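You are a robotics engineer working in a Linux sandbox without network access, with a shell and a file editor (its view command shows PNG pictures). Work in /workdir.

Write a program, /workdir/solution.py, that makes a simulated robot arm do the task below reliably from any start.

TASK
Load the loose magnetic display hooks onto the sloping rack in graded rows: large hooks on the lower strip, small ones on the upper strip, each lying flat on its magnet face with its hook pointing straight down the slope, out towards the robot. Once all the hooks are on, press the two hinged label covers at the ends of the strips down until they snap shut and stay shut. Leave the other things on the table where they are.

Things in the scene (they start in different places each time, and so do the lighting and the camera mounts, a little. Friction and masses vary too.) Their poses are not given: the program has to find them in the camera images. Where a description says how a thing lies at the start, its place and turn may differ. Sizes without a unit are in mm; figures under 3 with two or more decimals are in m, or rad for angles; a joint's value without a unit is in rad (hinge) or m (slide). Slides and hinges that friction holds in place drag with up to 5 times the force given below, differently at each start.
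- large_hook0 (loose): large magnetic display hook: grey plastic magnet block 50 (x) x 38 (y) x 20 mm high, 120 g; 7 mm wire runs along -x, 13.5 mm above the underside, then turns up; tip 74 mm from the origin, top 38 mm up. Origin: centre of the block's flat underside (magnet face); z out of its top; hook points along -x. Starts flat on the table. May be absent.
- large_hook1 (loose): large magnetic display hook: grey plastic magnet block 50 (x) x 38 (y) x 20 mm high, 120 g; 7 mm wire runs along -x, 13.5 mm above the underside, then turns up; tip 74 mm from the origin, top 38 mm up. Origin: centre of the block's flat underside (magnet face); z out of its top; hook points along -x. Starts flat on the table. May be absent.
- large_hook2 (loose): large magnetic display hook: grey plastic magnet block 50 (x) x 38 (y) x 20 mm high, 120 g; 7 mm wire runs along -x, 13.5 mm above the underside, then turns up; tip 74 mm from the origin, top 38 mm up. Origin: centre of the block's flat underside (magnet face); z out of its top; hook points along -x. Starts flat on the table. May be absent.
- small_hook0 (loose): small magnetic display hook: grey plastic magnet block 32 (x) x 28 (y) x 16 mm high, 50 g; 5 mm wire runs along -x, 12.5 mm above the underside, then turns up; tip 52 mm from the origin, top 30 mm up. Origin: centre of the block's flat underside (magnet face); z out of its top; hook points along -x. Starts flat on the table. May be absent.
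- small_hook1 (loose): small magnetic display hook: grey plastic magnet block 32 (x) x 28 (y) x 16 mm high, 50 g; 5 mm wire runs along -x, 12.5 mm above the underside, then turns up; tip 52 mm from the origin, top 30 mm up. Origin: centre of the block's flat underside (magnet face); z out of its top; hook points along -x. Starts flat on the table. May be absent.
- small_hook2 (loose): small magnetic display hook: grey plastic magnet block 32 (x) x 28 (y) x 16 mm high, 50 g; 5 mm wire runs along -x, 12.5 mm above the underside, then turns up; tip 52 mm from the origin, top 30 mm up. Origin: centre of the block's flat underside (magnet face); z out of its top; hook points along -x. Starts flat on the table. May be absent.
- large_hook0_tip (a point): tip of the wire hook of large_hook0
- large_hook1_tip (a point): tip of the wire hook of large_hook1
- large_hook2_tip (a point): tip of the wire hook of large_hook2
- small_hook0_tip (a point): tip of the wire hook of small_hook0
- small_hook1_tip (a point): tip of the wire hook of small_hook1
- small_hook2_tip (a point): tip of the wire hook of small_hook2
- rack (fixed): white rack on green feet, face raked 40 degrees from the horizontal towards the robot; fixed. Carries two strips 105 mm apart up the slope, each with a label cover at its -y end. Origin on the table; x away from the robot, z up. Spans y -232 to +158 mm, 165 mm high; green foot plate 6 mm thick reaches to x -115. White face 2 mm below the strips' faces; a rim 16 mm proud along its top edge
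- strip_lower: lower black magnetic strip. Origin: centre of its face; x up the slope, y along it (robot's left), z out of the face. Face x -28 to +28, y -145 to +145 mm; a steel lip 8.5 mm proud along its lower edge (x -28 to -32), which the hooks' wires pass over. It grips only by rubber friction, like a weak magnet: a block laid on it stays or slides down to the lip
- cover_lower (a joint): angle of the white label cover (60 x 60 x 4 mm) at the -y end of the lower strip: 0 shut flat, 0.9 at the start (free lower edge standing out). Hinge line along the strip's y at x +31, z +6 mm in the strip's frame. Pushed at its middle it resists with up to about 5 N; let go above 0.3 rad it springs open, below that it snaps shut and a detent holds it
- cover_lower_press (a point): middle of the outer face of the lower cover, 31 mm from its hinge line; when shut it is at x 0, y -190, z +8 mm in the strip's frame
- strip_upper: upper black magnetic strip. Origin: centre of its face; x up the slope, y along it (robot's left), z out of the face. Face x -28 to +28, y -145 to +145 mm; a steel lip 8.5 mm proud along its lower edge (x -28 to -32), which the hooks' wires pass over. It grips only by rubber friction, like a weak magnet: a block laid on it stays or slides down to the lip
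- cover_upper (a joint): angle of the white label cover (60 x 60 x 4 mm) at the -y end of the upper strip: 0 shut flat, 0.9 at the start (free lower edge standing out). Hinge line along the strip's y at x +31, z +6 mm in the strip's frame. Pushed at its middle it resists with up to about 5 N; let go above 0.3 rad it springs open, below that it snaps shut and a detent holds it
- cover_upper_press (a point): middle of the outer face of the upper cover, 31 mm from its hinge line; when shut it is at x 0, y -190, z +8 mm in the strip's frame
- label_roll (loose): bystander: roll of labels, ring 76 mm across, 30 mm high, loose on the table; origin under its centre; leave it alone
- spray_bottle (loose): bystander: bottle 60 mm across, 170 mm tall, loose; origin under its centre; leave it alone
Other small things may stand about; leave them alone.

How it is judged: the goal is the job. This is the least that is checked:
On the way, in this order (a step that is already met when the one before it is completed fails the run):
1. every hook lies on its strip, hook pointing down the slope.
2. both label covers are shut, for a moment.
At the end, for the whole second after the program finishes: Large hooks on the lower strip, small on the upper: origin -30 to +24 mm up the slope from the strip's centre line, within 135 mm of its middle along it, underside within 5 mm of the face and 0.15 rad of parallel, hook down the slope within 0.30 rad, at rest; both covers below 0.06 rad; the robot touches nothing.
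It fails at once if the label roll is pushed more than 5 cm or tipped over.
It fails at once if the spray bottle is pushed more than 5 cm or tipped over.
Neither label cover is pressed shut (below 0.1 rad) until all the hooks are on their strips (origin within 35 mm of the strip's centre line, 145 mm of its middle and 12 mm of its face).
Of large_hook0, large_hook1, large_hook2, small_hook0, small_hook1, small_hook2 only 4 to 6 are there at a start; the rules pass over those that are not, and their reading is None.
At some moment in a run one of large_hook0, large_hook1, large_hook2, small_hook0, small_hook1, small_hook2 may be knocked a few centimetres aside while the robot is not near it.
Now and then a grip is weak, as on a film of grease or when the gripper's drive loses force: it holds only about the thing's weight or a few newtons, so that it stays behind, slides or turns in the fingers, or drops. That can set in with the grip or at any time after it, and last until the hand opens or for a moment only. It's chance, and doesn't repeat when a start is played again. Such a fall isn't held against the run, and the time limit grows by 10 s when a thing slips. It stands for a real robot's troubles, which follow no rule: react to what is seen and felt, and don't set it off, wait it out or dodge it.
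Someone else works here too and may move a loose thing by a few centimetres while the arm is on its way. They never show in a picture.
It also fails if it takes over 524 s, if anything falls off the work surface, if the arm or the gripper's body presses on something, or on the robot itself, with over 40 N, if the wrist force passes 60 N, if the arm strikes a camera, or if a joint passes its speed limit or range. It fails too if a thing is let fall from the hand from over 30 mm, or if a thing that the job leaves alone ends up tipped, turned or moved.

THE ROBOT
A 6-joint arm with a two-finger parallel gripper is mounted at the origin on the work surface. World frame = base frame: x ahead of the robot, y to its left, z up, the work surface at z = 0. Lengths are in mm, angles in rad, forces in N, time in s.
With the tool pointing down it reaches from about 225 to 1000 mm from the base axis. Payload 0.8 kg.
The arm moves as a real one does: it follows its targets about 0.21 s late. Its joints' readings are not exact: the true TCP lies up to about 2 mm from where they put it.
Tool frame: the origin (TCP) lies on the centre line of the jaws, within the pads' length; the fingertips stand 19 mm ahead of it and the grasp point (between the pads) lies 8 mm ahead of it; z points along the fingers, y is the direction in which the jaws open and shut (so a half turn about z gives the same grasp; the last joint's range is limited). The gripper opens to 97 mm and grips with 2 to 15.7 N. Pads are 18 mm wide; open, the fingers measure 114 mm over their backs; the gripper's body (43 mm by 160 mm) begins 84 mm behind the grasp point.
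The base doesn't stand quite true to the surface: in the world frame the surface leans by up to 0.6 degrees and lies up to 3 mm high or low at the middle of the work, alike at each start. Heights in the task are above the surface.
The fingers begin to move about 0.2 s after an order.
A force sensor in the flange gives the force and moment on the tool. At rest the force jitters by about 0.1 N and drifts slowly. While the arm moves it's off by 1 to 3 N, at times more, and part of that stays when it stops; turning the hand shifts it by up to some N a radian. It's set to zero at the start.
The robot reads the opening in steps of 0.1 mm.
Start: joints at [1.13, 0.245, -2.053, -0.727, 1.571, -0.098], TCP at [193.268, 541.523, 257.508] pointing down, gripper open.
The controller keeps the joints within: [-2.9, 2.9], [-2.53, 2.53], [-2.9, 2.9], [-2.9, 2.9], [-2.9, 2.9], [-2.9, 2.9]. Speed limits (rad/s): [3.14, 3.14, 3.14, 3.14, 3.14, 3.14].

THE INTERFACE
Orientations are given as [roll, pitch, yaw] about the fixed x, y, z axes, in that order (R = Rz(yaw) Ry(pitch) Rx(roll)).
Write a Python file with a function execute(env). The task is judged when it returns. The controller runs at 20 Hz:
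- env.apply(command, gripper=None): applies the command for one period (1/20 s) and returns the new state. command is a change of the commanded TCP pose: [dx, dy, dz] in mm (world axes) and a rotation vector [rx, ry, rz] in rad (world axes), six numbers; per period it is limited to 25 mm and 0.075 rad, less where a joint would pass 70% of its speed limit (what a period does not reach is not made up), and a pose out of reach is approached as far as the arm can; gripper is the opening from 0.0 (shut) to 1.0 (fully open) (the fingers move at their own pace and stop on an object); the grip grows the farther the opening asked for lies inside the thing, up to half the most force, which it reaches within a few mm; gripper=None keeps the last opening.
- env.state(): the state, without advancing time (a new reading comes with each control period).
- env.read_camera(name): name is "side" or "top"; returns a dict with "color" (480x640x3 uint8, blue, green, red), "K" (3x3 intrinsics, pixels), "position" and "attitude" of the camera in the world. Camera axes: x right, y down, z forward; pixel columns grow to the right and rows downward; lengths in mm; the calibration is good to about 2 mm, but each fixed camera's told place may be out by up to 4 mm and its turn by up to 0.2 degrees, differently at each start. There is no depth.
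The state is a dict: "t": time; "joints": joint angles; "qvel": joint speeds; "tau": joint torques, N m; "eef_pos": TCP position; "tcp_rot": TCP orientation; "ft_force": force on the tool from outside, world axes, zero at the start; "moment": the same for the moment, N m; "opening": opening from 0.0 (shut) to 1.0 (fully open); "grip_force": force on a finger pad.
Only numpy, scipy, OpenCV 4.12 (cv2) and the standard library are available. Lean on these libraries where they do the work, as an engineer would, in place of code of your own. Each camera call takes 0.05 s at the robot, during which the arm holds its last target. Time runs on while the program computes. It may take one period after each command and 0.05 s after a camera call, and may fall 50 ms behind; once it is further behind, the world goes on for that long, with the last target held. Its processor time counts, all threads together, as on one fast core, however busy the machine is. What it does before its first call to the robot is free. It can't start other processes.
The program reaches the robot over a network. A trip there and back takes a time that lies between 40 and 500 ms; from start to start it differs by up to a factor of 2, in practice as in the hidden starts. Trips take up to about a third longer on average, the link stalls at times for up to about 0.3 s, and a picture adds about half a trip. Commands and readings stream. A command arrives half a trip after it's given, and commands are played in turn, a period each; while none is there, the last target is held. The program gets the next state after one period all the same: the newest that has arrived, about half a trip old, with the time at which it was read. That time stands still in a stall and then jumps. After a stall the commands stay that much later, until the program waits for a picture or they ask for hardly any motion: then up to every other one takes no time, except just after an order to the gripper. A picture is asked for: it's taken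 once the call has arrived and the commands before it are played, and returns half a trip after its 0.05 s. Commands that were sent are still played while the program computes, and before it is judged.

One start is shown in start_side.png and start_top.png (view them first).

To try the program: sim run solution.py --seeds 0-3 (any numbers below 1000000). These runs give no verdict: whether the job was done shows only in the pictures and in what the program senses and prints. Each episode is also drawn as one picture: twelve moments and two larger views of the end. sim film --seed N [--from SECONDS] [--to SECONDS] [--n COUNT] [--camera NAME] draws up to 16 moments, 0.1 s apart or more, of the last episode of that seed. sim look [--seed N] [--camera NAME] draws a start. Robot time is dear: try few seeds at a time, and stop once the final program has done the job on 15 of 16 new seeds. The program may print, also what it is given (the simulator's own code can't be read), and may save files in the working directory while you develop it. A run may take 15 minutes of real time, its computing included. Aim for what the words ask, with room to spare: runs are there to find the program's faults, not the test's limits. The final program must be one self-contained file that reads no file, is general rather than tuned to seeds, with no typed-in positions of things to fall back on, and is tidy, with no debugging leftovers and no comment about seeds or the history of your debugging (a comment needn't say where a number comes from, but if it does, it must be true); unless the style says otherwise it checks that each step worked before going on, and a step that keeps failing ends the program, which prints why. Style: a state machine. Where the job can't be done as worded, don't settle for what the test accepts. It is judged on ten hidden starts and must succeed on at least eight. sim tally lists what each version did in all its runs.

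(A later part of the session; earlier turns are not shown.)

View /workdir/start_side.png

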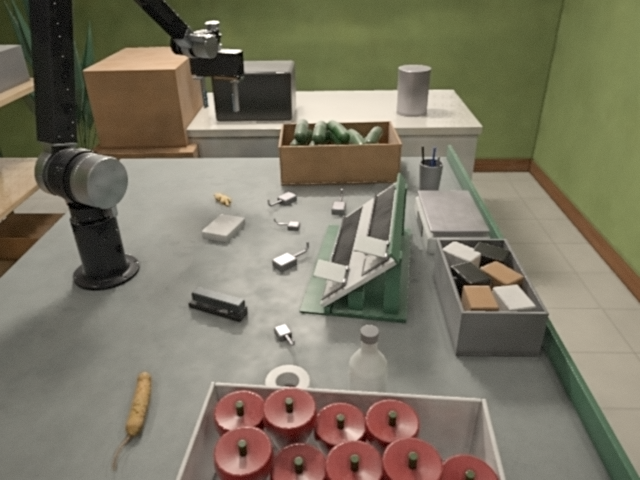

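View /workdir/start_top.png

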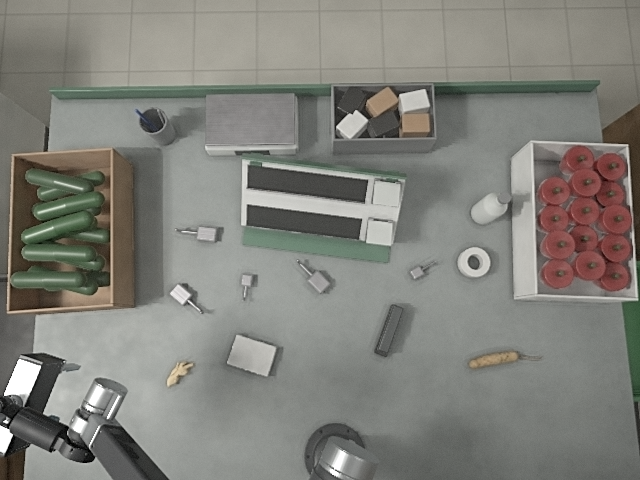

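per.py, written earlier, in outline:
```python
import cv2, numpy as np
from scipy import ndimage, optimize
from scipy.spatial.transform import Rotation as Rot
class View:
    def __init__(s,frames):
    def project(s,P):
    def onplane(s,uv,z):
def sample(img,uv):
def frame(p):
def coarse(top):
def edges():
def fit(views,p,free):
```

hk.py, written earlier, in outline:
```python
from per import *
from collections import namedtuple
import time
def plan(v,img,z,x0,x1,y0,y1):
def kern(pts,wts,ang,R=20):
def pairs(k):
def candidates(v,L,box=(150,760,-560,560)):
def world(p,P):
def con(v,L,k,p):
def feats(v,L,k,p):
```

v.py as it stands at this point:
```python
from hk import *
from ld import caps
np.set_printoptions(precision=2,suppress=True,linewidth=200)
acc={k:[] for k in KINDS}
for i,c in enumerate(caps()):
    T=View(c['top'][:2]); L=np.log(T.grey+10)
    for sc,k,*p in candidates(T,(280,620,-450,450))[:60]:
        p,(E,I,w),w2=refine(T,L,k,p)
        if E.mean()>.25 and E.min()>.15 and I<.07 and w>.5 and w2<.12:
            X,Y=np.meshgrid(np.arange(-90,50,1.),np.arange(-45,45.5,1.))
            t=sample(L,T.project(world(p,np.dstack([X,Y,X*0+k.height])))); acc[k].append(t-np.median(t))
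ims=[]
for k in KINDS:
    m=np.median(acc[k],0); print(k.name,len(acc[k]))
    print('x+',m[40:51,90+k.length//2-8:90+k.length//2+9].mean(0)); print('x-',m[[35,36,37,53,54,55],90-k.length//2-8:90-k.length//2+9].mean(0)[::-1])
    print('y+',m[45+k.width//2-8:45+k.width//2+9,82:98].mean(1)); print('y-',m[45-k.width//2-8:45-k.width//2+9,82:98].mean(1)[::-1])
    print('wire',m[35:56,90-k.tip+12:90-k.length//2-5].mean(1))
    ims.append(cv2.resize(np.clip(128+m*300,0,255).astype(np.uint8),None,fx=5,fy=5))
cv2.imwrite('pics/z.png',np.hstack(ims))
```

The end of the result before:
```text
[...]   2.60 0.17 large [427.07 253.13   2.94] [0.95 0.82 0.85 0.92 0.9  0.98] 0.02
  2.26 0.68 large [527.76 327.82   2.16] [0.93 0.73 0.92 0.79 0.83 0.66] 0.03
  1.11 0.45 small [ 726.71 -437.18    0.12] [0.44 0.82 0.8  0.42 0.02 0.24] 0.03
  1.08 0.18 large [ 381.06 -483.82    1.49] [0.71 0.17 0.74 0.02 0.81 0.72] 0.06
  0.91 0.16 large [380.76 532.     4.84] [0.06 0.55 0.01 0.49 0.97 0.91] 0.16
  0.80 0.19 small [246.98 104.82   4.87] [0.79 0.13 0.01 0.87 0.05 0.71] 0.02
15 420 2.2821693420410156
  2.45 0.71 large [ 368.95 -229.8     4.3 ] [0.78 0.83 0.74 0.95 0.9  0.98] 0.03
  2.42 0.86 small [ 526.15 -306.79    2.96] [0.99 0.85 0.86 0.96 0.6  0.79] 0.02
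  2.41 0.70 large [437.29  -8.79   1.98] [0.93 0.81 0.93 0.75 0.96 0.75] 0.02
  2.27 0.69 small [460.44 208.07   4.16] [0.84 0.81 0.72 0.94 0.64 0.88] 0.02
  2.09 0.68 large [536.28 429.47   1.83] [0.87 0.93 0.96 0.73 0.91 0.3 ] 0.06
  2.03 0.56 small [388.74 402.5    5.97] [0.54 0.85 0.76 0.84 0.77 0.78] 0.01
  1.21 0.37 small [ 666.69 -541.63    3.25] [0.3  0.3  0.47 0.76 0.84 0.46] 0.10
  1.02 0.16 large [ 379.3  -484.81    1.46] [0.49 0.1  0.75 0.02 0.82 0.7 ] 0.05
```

```bash
cd /workdir; { sed '/^if __name__/,$d' per.py; sed '/^if __name__/,$d;/^from per/d' hk.py; cat <<'E'
import pickle
np.set_printoptions(precision=2,suppress=True,linewidth=200)
def down(yaw,tilt=0): return Rot.from_euler('ZYX',[yaw,-tilt,np.pi])
class Arm:
    def __init__(s,env):
        s.env=env; s.s=env.state(); s.p=np.array(s.s['eef_pos']); s.R=Rot.from_euler('xyz',s.s['tcp_rot']); s.log=[]
    def step(s,p=None,R=None,g=None):
        p=s.p if p is None else p; R=s.R if R is None else R
        s.s=s.env.apply(np.r_[p-s.p,(R*s.R.inv()).as_rotvec()],g); s.p=np.array(p,float); s.R=R; s.log.append((dict(s.s),s.p.copy()))
    def move(s,p,R=None,v=200):
        R=s.R if R is None else R; p0=s.p.copy(); R0=s.R; w=(R*R0.inv()).as_rotvec()
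        n=int(max(np.linalg.norm(p-p0)/v,np.linalg.norm(w)/.8,.2)*20*1.57)+1
        for u in (1-np.cos(np.pi*np.arange(1,n+1)/n))/2: s.step(p0+u*(p-p0),Rot.from_rotvec(u*w)*R0)
    def wait(s,t,g=None):
        for i in range(int(t*20)): s.step(g=g)
    def rep(s,n):
        print(n,'t%.1f'%s.s['t'],s.p,'err',s.s['eef_pos']-s.p,'F',s.s['ft_force'],'M',s.s['moment']*1000,'o %.1f g %.1f'%(s.s['opening']*97,s.s['grip_force']))
    def touch(s,d,n):
        s.wait(1.5); f0=s.s['ft_force'].copy(); 
        for i in range(n):
            s.step(s.p+d*1.); s.wait(.9); f=-(s.s['ft_force']-f0)@d
            if f>.7: s.rep('touch %.1f'%f)
            if f>8: break
def execute(env):
    a=Arm(env); D={}
    def snap(n): D[n]=({c:env.read_camera(c) for c in('top','side')},dict(a.s))
    snap('start'); T=View([D['start'][0]['top']]); L=np.log(T.grey+10)
    o=coarse(T)
    rk=min((fit([T],[*(T.onplane(T.project([[*o[0][0],85]]),55)[0]),y],[0,1,3]) for y in(-.15,-.07,0,.07,.15)),key=lambda r:r[1]/r[2]**2)[0]
    H=[]
    for sc,k,*p in candidates(T,L)[:40]:
        p,E,I=refine(T,L,k,p)
        if E[:4].mean()+E[:4].min()+E[4:].mean()>1.9 and k.name=='large': H.append(p)
    h=min(H,key=lambda p:abs(p[1])); print(rk,h)
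    a.move(np.r_[h[:2],200],down(0)); a.wait(1.5); a.rep('up'); snap('up')
    a.move(np.r_[h[:2],100],down(h[2])); a.wait(1.5,.7); a.rep('pre'); snap('pre')
    a.move(np.r_[h[:2],28]); a.touch(np.array([0,0,-1.]),20); snap('low')
    a.move(a.p+[0,0,4]); a.wait(1.2); a.rep('b'); a.wait(2,.2); a.rep('grip'); snap('grip')
    a.move(a.p+[0,0,60]); a.wait(1.5); a.rep('lift'); snap('lift')
    R,t=frame(rk); g=t+R@[10,0,22]
    a.move(np.r_[a.p[:2],130]); a.move(g+R[:,2]*50,down(rk[3],RAKE)); a.wait(1.5); a.rep('over'); snap('over')
    a.move(g+R[:,2]*14); a.touch(-R[:,2],35); snap('on'); print('strip',R.T@(a.s['eef_pos']-t))
    a.move(a.p+R[:,2]); a.wait(2,.65); a.rep('open'); a.move(a.p+R[:,2]*70)
    a.move(np.array([380.,-100,110]),down(0,1.0)); a.wait(1.5,1.); snap('f1'); a.wait(2,0.); snap('f2'); a.rep('shut')
    a.move(np.array([300.,300,250]),down(0.8)); a.wait(1); snap('end')
    pickle.dump((D,a.log),open('/workdir/data/ex1.pkl','wb'))
E
} > ex1.py; sim run ex1.py --seeds 0
```

```text
seed 0: ran (87.16 s, 1.39 s of it while the program computed)
  peaks (forces smoothed over 0.04 s; joint_speed as a share of its limit): {'wrist_N': 27.98, 'joint_speed': 0.43}; upsets: ['large_hook1 knocked at 72.8 s']
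  printed:
    [581.71  19.45  55.    -0.16] [434.3   58.24   4.25]
    up t8.7 [434.3   58.24 200.  ] err [0.18 0.41 0.77] F [ 6.1  -6.21  0.06] M [-212.49 -200.15  -49.07] o 97.0 g 0.0
    pre t16.0 [434.3   58.24 100.  ] err [0.24 0.12 0.77] F [ -3.91 -15.16  -0.06] M [-518.27  126.86 -132.28] o 67.8 g 0.0
    touch 6.7 t30.4 [434.3   58.24  17.  ] err [0.29 0.15 1.24] F [ -8.54 -14.41   7.23] M [-554.1   824.   -214.47] o 67.8 g 3.6
    touch 20.6 t31.4 [434.3   58.24  16.  ] err [0.4  0.16 2.1 ] F [-19.35 -13.85  21.13] M [-672.05 2445.08 -355.36] o 67.7 g 10.6
    b t34.7 [434.3   58.24  20.  ] err [ 0.25  0.19 -1.72] F [ -1.46 -14.08   5.86] M [-453.39 -418.69  -71.69] o 68.0 g 2.8
    grip t36.7 [434.3   58.24  20.  ] err [0.35 0.62 0.79] F [ -4.35 -14.89  -1.22] M [-513.37  134.66 -139.6 ] o 38.2 g 7.8
    lift t40.5 [434.3   58.24  80.  ] err [-1.42  0.61  0.16] F [ -3.68 -14.32  -1.56] M [-510.23  144.17 -137.42] o 38.2 g 7.8
    over t47.9 [543.58  25.55 116.58] err [0.19 0.38 0.78] F [ 4.58 -7.09  4.26] M [ -63.93  192.33 -199.94] o 38.2 g 7.8
    touch 0.7 t58.3 [570.87  21.18  83.64] err [0.16 0.65 0.73] F [ 4.32 -7.29  4.41] M [ -78.73  190.97 -199.64] o 38.2 g 7.8
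    touch 1.2 t65.0 [575.31  20.47  78.28] err [0.16 0.15 0.83] F [ 4.22 -6.99  4.98] M [ -85.88  138.41 -244.61] o 38.2 g 7.8
    touch 9.5 t65.9 [575.95  20.37  77.51] err [-0.22  0.31  1.17] F [-1.19 -6.24 11.23] M [ -80.99  136.12 -237.83] o 38.1 g 7.8
    strip [10.55  0.27 22.07]
    open t70.1 [575.31  20.47  78.28] err [0.55 0.18 0.28] F [ 4.75 -7.28  5.2 ] M [-101.75   70.23 -211.24] o 63.0 g 0.0
    shut t77.6 [ 380. -100.  110.] err [ 63.26 -20.42  44.94] F [ 3.17 -6.09  6.61] M [ -36.02  139.38 -214.71] o 0.5 g 0.0
seed 0 drawn, picture: /workdir/pics/film_17_0.png
1 run
```

View /workdir/pics/film_17_0.png

```bash
cd /workdir; cat > v.py <<'E'
from hk import *
import pickle
np.set_printoptions(precision=2,suppress=True,linewidth=200)
D,log=pickle.load(open('data/ex1.pkl','rb'))
rows=[]
for n in ('pre','low','lift','over','on','f1','f2'):
    r=[]
    for c in ('top','side'):
        v=View([D[n][0][c]]); u=v.project(D[n][1]['eef_pos']); x,y=u.astype(int)
        t=cv2.resize(v.bgr[y-40:y+30,x-40:x+40],None,fx=4,fy=4,interpolation=cv2.INTER_CUBIC); cv2.circle(t,(int((u[0]-x+40.5)*4),int((u[1]-y+40.5)*4)),2,(0,0,255),-1); r.append(t)
    rows.append(np.vstack(r)); print(n,D[n][1]['joints'],D[n][1]['eef_pos'],D[n][1]['tcp_rot'])
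cv2.imwrite('pics/z.png',np.vstack([np.hstack(rows[:4]),np.hstack(rows[3:])]))
for s,p in log[::8]:
    if s['t']<42: print('%.2f'%s['t'],p,s['eef_pos']-p,s['ft_force'],s['joints'][5].round(2),s['grip_force'])
E
python3 v.py
```

View /workdir/pics/z.png

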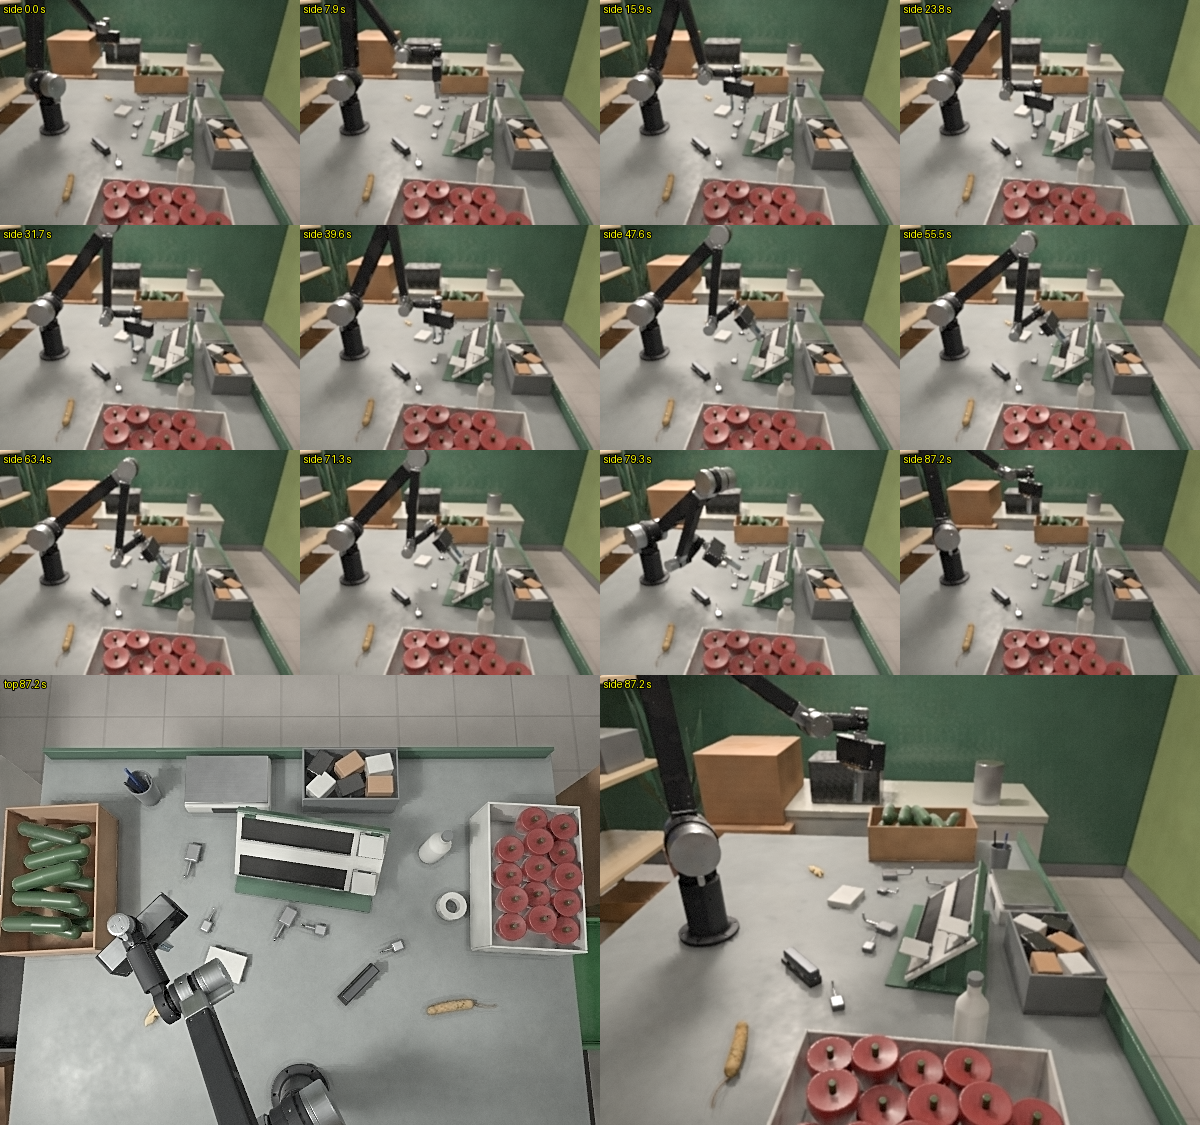

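```text
pre [ 0.01  0.42 -2.51 -1.36  1.57  2.04] [434.54  58.36 100.77] [ 3.14 -0.   -2.03]
low [ 0.01  0.71 -2.51 -1.65  1.57  2.04] [434.7  58.4  18.1] [-3.14 -0.   -2.03]
lift [ 0.01  0.49 -2.52 -1.43  1.57  2.04] [432.88  58.85  80.16] [ 3.14 -0.   -2.03]
over [-0.03  0.84 -2.45 -2.41  1.49  0.1 ] [543.77  25.94 117.36] [ 3.14 -0.7  -0.16]
on [-0.04  0.94 -2.34 -2.41  1.49  0.09] [575.72  20.68  78.68] [ 3.14 -0.7  -0.16]
f1 [-0.58  0.98 -2.67 -2.9   2.04 -0.38] [ 443.27 -120.38  154.93] [-3.12 -0.93  0.  ]
f2 [-0.58  0.98 -2.67 -2.9   2.04 -0.38] [ 443.26 -120.42  154.94] [-3.12 -0.93  0.  ]
2.91 [193.16 540.95 256.73] [-0.08  0.16  0.02] [ 0.2  -0.2  -0.03] -0.1 0.0
3.33 [199.54 528.18 255.23] [-6.47 12.93  1.51] [ 0.24 -0.02 -0.1 ] -0.1 0.0
3.76 [215.6  496.03 251.45] [-22.37  45.04   5.88] [-0.03  0.01 -0.47] -0.1 0.0
4.08 [239.98 447.23 245.71] [-40.01  81.9   11.1 ] [0.22 0.15 0.34] -0.09 0.0
4.56 [270.6  385.92 238.51] [-54.31 110.14  13.87] [ 1.    1.39 -0.86] -0.06 0.0
4.88 [304.89 317.3  230.44] [-72.23 145.84  17.88] [ 1.13 -0.51 -0.44] -0.03 0.0
5.32 [339.91 247.18 222.2 ] [-74.91 151.69  18.65] [ 2.69 -0.74 -1.86] 0.0 0.0
5.67 [372.72 181.51 214.49] [-78.45 158.78  19.52] [ 4.84 -1.16  0.94] 0.02 0.0
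6.08 [400.52 125.86 207.95] [-70.7  143.05  17.68] [ 4.14 -1.17  0.07] 0.02 0.0
6.53 [420.95  84.96 203.14] [-53.64 108.71  15.74] [ 4.39 -5.04 -0.6 ] 0.01 0.0
6.83 [432.29  62.26 200.47] [-42.48  85.85  14.8 ] [ 6.13 -5.02  0.11] 0.0 0.0
7.33 [434.3   58.24 200.  ] [-18.38  33.8    4.76] [ 6.52 -5.36 -0.28] 0.0 0.0
7.62 [434.3   58.24 200.  ] [-6.19 12.65  2.06] [ 5.85 -5.57 -1.14] 0.0 0.0
8.07 [434.3   58.24 200.  ] [-0.11  0.99  0.81] [ 6.06 -5.82  0.04] 0.0 0.0
8.53 [434.3   58.24 200.  ] [0.18 0.43 0.78] [ 6.02 -5.85  0.25] 0.01 0.0
10.78 [434.3   58.24 199.04] [0.19 0.39 1.73] [ 6.09 -5.98  0.26] 0.01 0.0
11.15 [434.3   58.24 193.62] [0.19 0.39 7.14] [ 6.01 -6.07  0.07] 0.01 0.0
11.57 [434.3   58.24 183.94] [ 0.84  0.39 16.14] [ 5.97 -5.93 -0.2 ] 0.03 0.0
11.96 [434.3   58.24 170.93] [ 3.42  0.4  26.62] [ 7.14 -7.19 -0.38] 0.12 0.0
12.37 [434.3   58.24 155.88] [ 3.46  0.4  32.38] [ 6.13 -8.2  -0.06] 0.3 0.0
12.77 [434.3   58.24 140.25] [ 3.54  0.4  35.37] [  5.41 -10.17   0.24] 0.56 0.0
13.07 [434.3   58.24 125.57] [ 3.61  0.41 38.69] [  5.61 -11.63   0.32] 0.79 0.0
13.57 [434.3   58.24 113.28] [ 3.69  0.33 31.39] [  2.74 -14.69  -0.3 ] 1.18 0.0
13.92 [434.3   58.24 104.59] [ 3.71  0.33 27.19] [ -0.29 -16.11  -0.28] 1.44 0.0
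14.28 [434.3   58.24 100.35] [ 3.72  0.33 19.52] [ -1.2  -15.85  -0.15] 1.68 0.0
14.75 [434.3   58.24 100.  ] [3.7  0.33 8.15] [ -3.19 -15.58   0.02] 1.91 0.0
15.17 [434.3   58.24 100.  ] [1.24 0.18 1.97] [ -4.68 -14.93   0.2 ] 2.02 0.0
15.57 [434.3   58.24 100.  ] [0.36 0.13 0.87] [ -3.9  -15.37  -0.12] 2.03 0.0
15.97 [434.3   58.24 100.  ] [0.25 0.12 0.78] [ -3.68 -15.07  -0.2 ] 2.04 0.0
18.22 [434.3   58.24  54.68] [ 0.23  0.12 46.08] [ -3.75 -15.17  -0.14] 2.04 0.0
18.59 [434.3   58.24  28.  ] [ 0.45  0.13 72.72] [ -4.1  -15.07   0.31] 2.04 0.0
19.02 [434.3   58.24  28.  ] [ 0.78  0.13 27.37] [ -3.75 -15.97  -0.62] 2.04 0.0
19.42 [434.3   58.24  28.  ] [-0.46  0.12  1.59] [ -4.27 -15.22  -0.15] 2.04 0.0
19.78 [434.3   58.24  28.  ] [-0.49  0.55  0.86] [ -3.54 -14.59   0.46] 2.04 0.0
20.19 [434.3   58.24  27.  ] [-0.6   0.55  1.62] [ -3.68 -14.65   0.48] 2.04 0.0
20.48 [434.3   58.24  27.  ] [-0.6   0.55  1.6 ] [ -3.72 -14.65   0.44] 2.04 0.0
20.97 [434.3   58.24  26.  ] [-0.15  0.55  1.73] [ -3.81 -14.97  -0.  ] 2.04 0.0
21.38 [434.3   58.24  26.  ] [0.2  0.55 1.78] [ -4.1  -14.69   0.17] 2.04 0.0
21.82 [434.3   58.24  26.  ] [0.04 0.55 0.83] [ -3.57 -14.39   0.15] 2.04 0.0
22.15 [434.3   58.24  25.  ] [0.06 0.55 1.76] [ -4.08 -14.38   0.15] 2.04 0.0
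22.61 [434.3   58.24  25.  ] [0.09 0.55 1.39] [ -4.6  -14.71   0.2 ] 2.04 0.0
22.94 [434.3   58.24  24.  ] [0.53 0.56 1.85] [ -3.68 -14.56   0.03] 2.04 0.0
23.42 [434.3   58.24  24.  ] [0.54 0.56 1.85] [ -3.92 -14.66  -0.03] 2.04 0.0
23.80 [434.3   58.24  23.  ] [0.37 0.55 1.84] [ -3.93 -15.33   0.1 ] 2.04 0.0
24.06 [434.3   58.24  23.  ] [0.39 0.55 1.82] [ -3.99 -15.4   -0.17] 2.04 0.0
24.60 [434.3   58.24  23.  ] [0.26 0.48 1.01] [ -4.   -14.59   0.25] 2.04 0.0
24.94 [434.3   58.24  22.  ] [0.25 0.48 1.79] [ -4.26 -14.59  -0.01] 2.04 0.0
25.41 [434.3   58.24  22.  ] [0.3  0.49 1.58] [ -4.01 -14.36   0.19] 2.04 0.0
25.73 [434.3   58.24  21.  ] [0.08 0.49 1.74] [ -4.12 -15.     0.86] 2.04 0.0
26.20 [434.3   58.24  21.  ] [0.11 0.48 1.76] [ -4.35 -15.05   0.61] 2.04 0.0
26.61 [434.3   58.24  21.  ] [-0.08  0.48  0.8 ] [ -4.14 -15.32   0.49] 2.04 0.0
26.92 [434.3   58.24  20.  ] [-0.04  0.39  1.72] [ -4.37 -15.24  -0.  ] 2.04 0.0
27.38 [434.3   58.24  20.  ] [-0.07  0.16  1.2 ] [ -3.97 -15.13  -0.19] 2.04 0.0
27.82 [434.3   58.24  19.  ] [-0.16  0.16  1.7 ] [ -3.89 -14.88   0.29] 2.04 0.0
28.22 [434.3   58.24  19.  ] [0.17 0.16 1.77] [ -4.54 -14.7    0.3 ] 2.04 0.0
28.42 [434.3   58.24  18.  ] [0.44 0.16 1.93] [ -4.09 -14.78   0.59] 2.04 0.0
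28.98 [434.3   58.24  18.  ] [0.46 0.16 1.82] [ -3.63 -14.65   0.09] 2.04 0.0
29.41 [434.3   58.24  18.  ] [0.26 0.16 0.86] [ -3.78 -15.13   0.31] 2.04 0.0
29.78 [434.3   58.24  17.  ] [0.29 0.16 1.79] [ -3.78 -14.85  -0.16] 2.04 0.0
30.10 [434.3   58.24  17.  ] [0.31 0.16 1.8 ] [ -3.76 -14.96   0.09] 2.04 0.0
30.54 [434.3   58.24  16.  ] [0.3  0.15 2.23] [ -9.28 -14.53   8.09] 2.04 4.018478159559891
30.98 [434.3   58.24  16.  ] [0.3  0.15 2.23] [ -9.81 -14.71   8.34] 2.04 4.115408443612978
33.12 [434.3   58.24  16.2 ] [0.39 0.16 1.89] [-19.06 -13.63  21.1 ] 2.04 10.53715871879831
33.56 [434.3   58.24  20.  ] [ 0.4   0.16 -1.91] [-18.75 -13.9   21.21] 2.04 10.54399254731834
33.89 [434.3   58.24  20.  ] [ 0.39  0.16 -1.91] [-18.87 -13.8   21.2 ] 2.04 10.544912894256413
34.37 [434.3   58.24  20.  ] [ 0.26  0.19 -1.74] [ -3.37 -14.27   7.67] 2.04 3.676321988331779
34.74 [434.3   58.24  20.  ] [ 0.25  0.19 -1.71] [ -1.52 -13.95   5.89] 2.04 2.730879104929045
35.16 [434.3   58.24  20.  ] [ 0.24  0.19 -1.71] [ -1.37 -14.32   5.64] 2.04 2.707449708832428
35.54 [434.3   58.24  20.  ] [ 0.37  0.08 -1.71] [ -1.8  -16.23   2.75] 2.04 1.2202318862546235
35.95 [434.3   58.24  20.  ] [0.88 0.24 0.49] [ -4.23 -14.74  -0.65] 2.04 7.828522771596909
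36.37 [434.3   58.24  20.  ] [1.04 0.62 0.91] [ -3.82 -14.96  -0.69] 2.04 7.828689515590668
38.54 [434.3   58.24  25.73] [ 0.14  0.62 -4.98] [ -4.01 -15.04  -1.14] 2.04 7.8282952308654785
38.98 [434.3   58.24  80.  ] [  0.13   0.62 -59.25] [ -4.26 -14.93  -1.14] 2.04 7.828870117664337
39.31 [434.3   58.24  80.  ] [ -0.68   0.61 -47.61] [ -4.2  -14.74  -2.27] 2.04 7.8281369805336
39.74 [434.3   58.24  80.  ] [-0.38  0.62 -2.94] [ -3.66 -15.24  -1.09] 2.04 7.829399406909943
40.13 [434.3   58.24  80.  ] [-1.5   0.61 -0.18] [ -3.77 -14.55  -1.9 ] 2.04 7.829401195049286
[ WARN:0@0.393] global loadsave.cpp:1063 imwrite_ Unsupported depth image for selected encoder is fallbacked to CV_8U.
```

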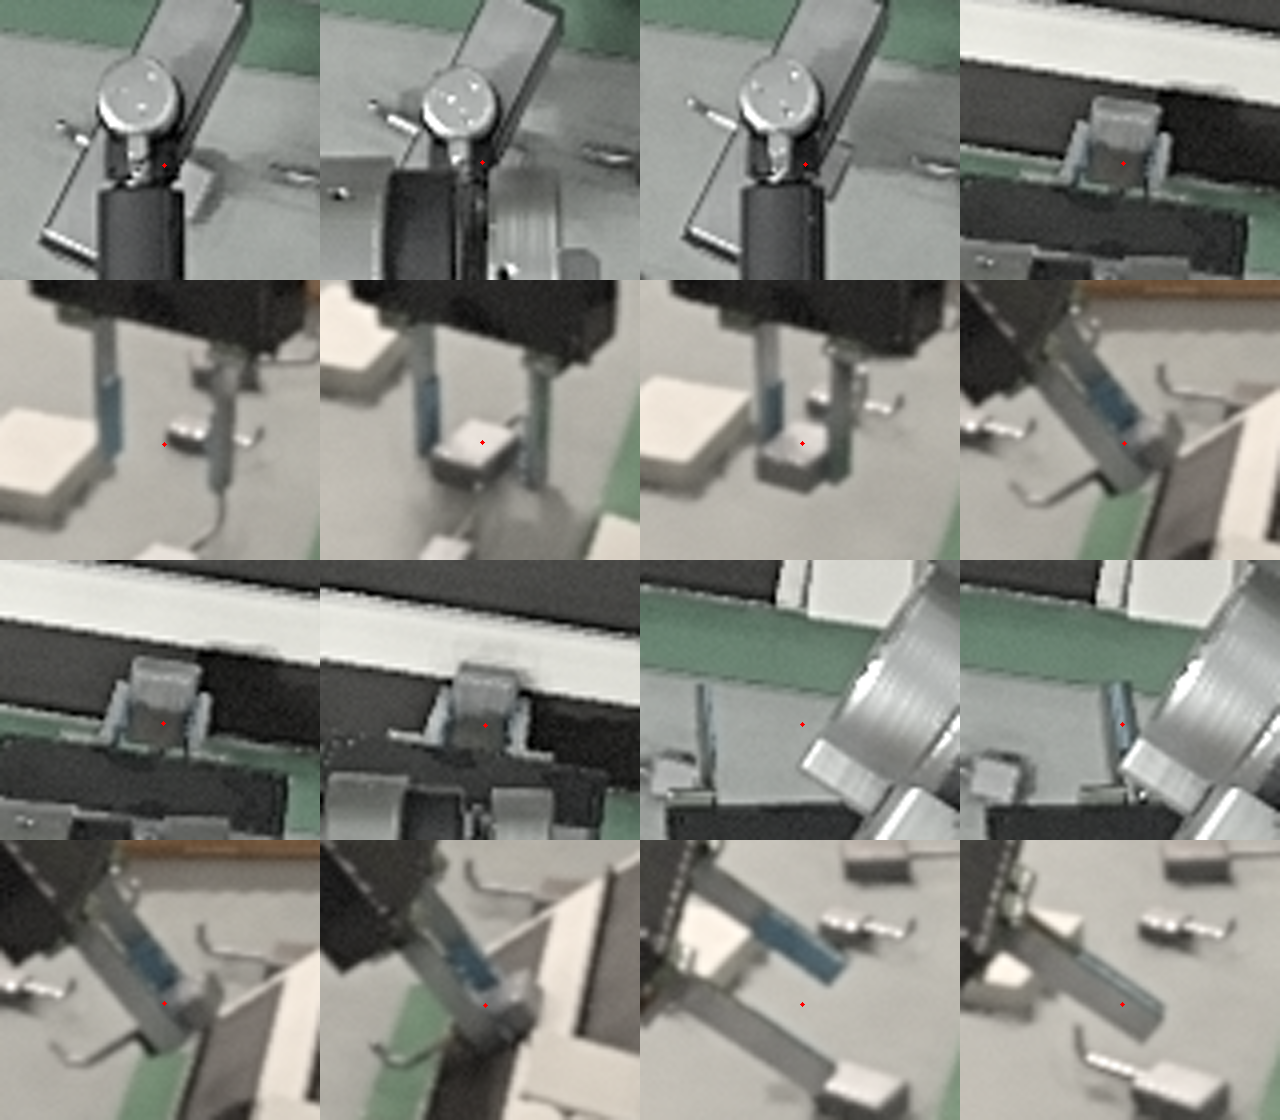

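```bash
cd /workdir; sim film --seed 0 --from 66 --to 75 --n 16 --camera side; cat > v.py <<'E'
import pickle,numpy as np
np.set_printoptions(precision=2,suppress=True,linewidth=200)
D,log=pickle.load(open('data/ex1.pkl','rb'))
for s,p in log[::3]:
    if 65<s['t']<74: print('%.2f'%s['t'],p,s['eef_pos'],s['ft_force'],s['opening']*97,s['grip_force'])
E
python3 v.py
```

```text
picture: /workdir/pics/part_0_0.png
65.05 [575.95  20.37  77.51] [575.47  20.62  79.09] [ 3.94 -7.17  5.03] 38.22539353769677 7.830190658569336
65.18 [575.95  20.37  77.51] [575.47  20.63  79.1 ] [ 4.1  -7.21  5.3 ] 38.22539353769677 7.830431163311005
65.34 [575.95  20.37  77.51] [575.47  20.62  79.1 ] [ 3.87 -7.29  5.3 ] 38.22539353769677 7.830238491296768
65.49 [575.95  20.37  77.51] [575.47  20.62  79.1 ] [ 4.   -7.14  5.  ] 38.22539353769677 7.830325663089752
65.57 [575.95  20.37  77.51] [575.47  20.62  79.09] [ 3.99 -7.2   5.33] 38.22539353769677 7.8303636610507965
65.82 [575.95  20.37  77.51] [575.69  20.67  78.73] [-0.48 -6.22 10.45] 38.09881938690969 7.838828936219215
67.78 [575.92  20.37  77.55] [575.73  20.68  78.68] [-1.13 -6.24 11.45] 38.09881938690969 7.84990668296814
67.91 [575.56  20.43  77.98] [575.72  20.68  78.68] [-1.43 -6.15 11.31] 38.09881938690969 7.849818170070648
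68.04 [575.31  20.47  78.28] [575.73  20.68  78.69] [-1.1  -6.2  11.53] 38.09881938690969 7.849842309951782
68.23 [575.31  20.47  78.28] [575.73  20.68  78.69] [-1.12 -6.37 11.67] 38.09881938690969 7.849807441234589
68.38 [575.31  20.47  78.28] [575.72  20.68  78.68] [-1.14 -6.19 11.46] 38.09881938690969 7.8497859835624695
68.50 [575.31  20.47  78.28] [575.72  20.68  78.68] [-1.13 -6.28 11.41] 38.09881938690969 7.8497448563575745
68.58 [575.31  20.47  78.28] [575.73  20.68  78.69] [-1.02 -6.39 11.28] 38.09881938690969 7.849855720996857
68.74 [575.31  20.47  78.28] [575.73  20.69  78.69] [-1.02 -6.23 11.47] 38.09881938690969 7.849849909543991
68.87 [575.31  20.47  78.28] [575.79  20.62  78.51] [ 4.1  -7.72  4.3 ] 39.870857497928746 0.0
69.00 [575.31  20.47  78.28] [575.86  20.63  78.55] [ 4.52 -7.16  5.37] 56.57864540182269 0.0
69.26 [575.31  20.47  78.28] [575.86  20.65  78.55] [ 4.83 -7.42  5.08] 63.03392709196354 0.0
69.41 [575.31  20.47  78.28] [575.86  20.65  78.56] [ 4.58 -7.33  5.38] 63.03392709196354 0.0
69.59 [575.31  20.47  78.28] [575.86  20.64  78.56] [ 4.83 -7.46  5.02] 63.03392709196354 0.0
69.71 [575.31  20.47  78.28] [575.86  20.64  78.55] [ 4.8  -7.24  5.24] 63.03392709196354 0.0
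69.84 [575.31  20.47  78.28] [575.86  20.65  78.56] [ 4.87 -7.4   5.08] 63.03392709196354 0.0
70.03 [575.31  20.47  78.28] [575.87  20.65  78.56] [ 5.02 -7.46  5.14] 63.03392709196354 0.0
70.17 [571.79  21.04  82.54] [575.86  20.65  78.55] [ 4.62 -7.19  5.07] 63.03392709196354 0.0
70.32 [556.26  23.52 101.28] [575.86  20.65  78.56] [ 4.64 -7.48  5.25] 63.03392709196354 0.0
70.45 [538.55  26.36 122.65] [575.86  20.64  78.56] [ 4.87 -7.38  5.32] 63.03392709196354 0.0
70.58 [530.88  27.59 131.9 ] [575.86  20.65  78.55] [ 4.99 -7.43  5.28] 63.03392709196354 0.0
70.78 [527.63  24.84 131.43] [575.54  20.66  78.62] [ 4.66 -7.48  5.11] 63.03392709196354 0.0
70.87 [518.17  16.84 130.06] [572.77  20.75  81.07] [ 5.79 -7.75  4.31] 63.03392709196354 0.0
71.01 [503.3    4.26 127.9 ] [562.8   21.83  93.22] [ 4.86 -7.69  3.41] 63.03392709196354 0.0
71.23 [484.31 -11.79 125.14] [541.21  25.69 122.02] [ 4.45 -7.09  5.61] 63.03392709196354 0.0
71.38 [462.84 -29.95 122.03] [533.58  26.88 130.38] [ 5.1  -6.72  5.84] 63.03392709196354 0.0
71.54 [440.72 -48.65 118.82] [528.15  26.71 134.53] [ 4.81 -7.01  5.48] 63.03392709196354 0.0
71.59 [419.88 -66.28 115.79] [525.77  25.08 135.54] [ 4.55 -7.38  5.98] 63.03392709196354 0.0
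71.70 [402.1  -81.32 113.21] [518.53  19.22 135.2 ] [ 4.9  -7.24  5.71] 63.03392709196354 0.0
71.96 [388.91 -92.47 111.29] [491.59  -4.23 130.64] [ 4.97 -6.34  5.41] 63.03392709196354 0.0
72.05 [381.45 -98.77 110.21] [480.48 -14.68 128.24] [ 3.71 -7.44  7.25] 63.03392709196354 0.0
72.27 [ 380. -100.  110.] [467.87 -41.86 133.61] [ 4.93 -5.96  6.22] 63.03392709196354 0.0
72.42 [ 380. -100.  110.] [462.14 -64.56 138.8 ] [ 4.51 -6.6   4.97] 63.03392709196354 0.0
72.53 [ 380. -100.  110.] [458.44 -78.56 142.98] [ 3.87 -6.    7.05] 63.03392709196354 0.0
72.67 [ 380. -100.  110.] [452.6  -96.79 148.28] [ 2.21 -5.29  6.96] 63.03392709196354 0.0
72.79 [ 380. -100.  110.] [ 448.53 -107.36  150.94] [ 4.5  -6.88  6.27] 63.03392709196354 0.0
73.00 [ 380. -100.  110.] [ 444.44 -117.24  153.7 ] [ 4.3  -6.33  5.36] 63.03392709196354 0.0
73.10 [ 380. -100.  110.] [ 443.82 -118.83  154.32] [ 3.89 -5.88  6.74] 70.12207953603976 0.0
73.33 [ 380. -100.  110.] [ 443.39 -120.01  154.83] [ 3.37 -6.2   6.39] 95.94320629660314 0.0
73.47 [ 380. -100.  110.] [ 443.31 -120.24  154.9 ] [ 3.4  -6.41  6.69] 96.95579950289975 0.0
73.59 [ 380. -100.  110.] [ 443.29 -120.34  154.93] [ 3.4  -6.35  6.6 ] 96.95579950289975 0.0
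```

View /workdir/pics/part_0_0.png

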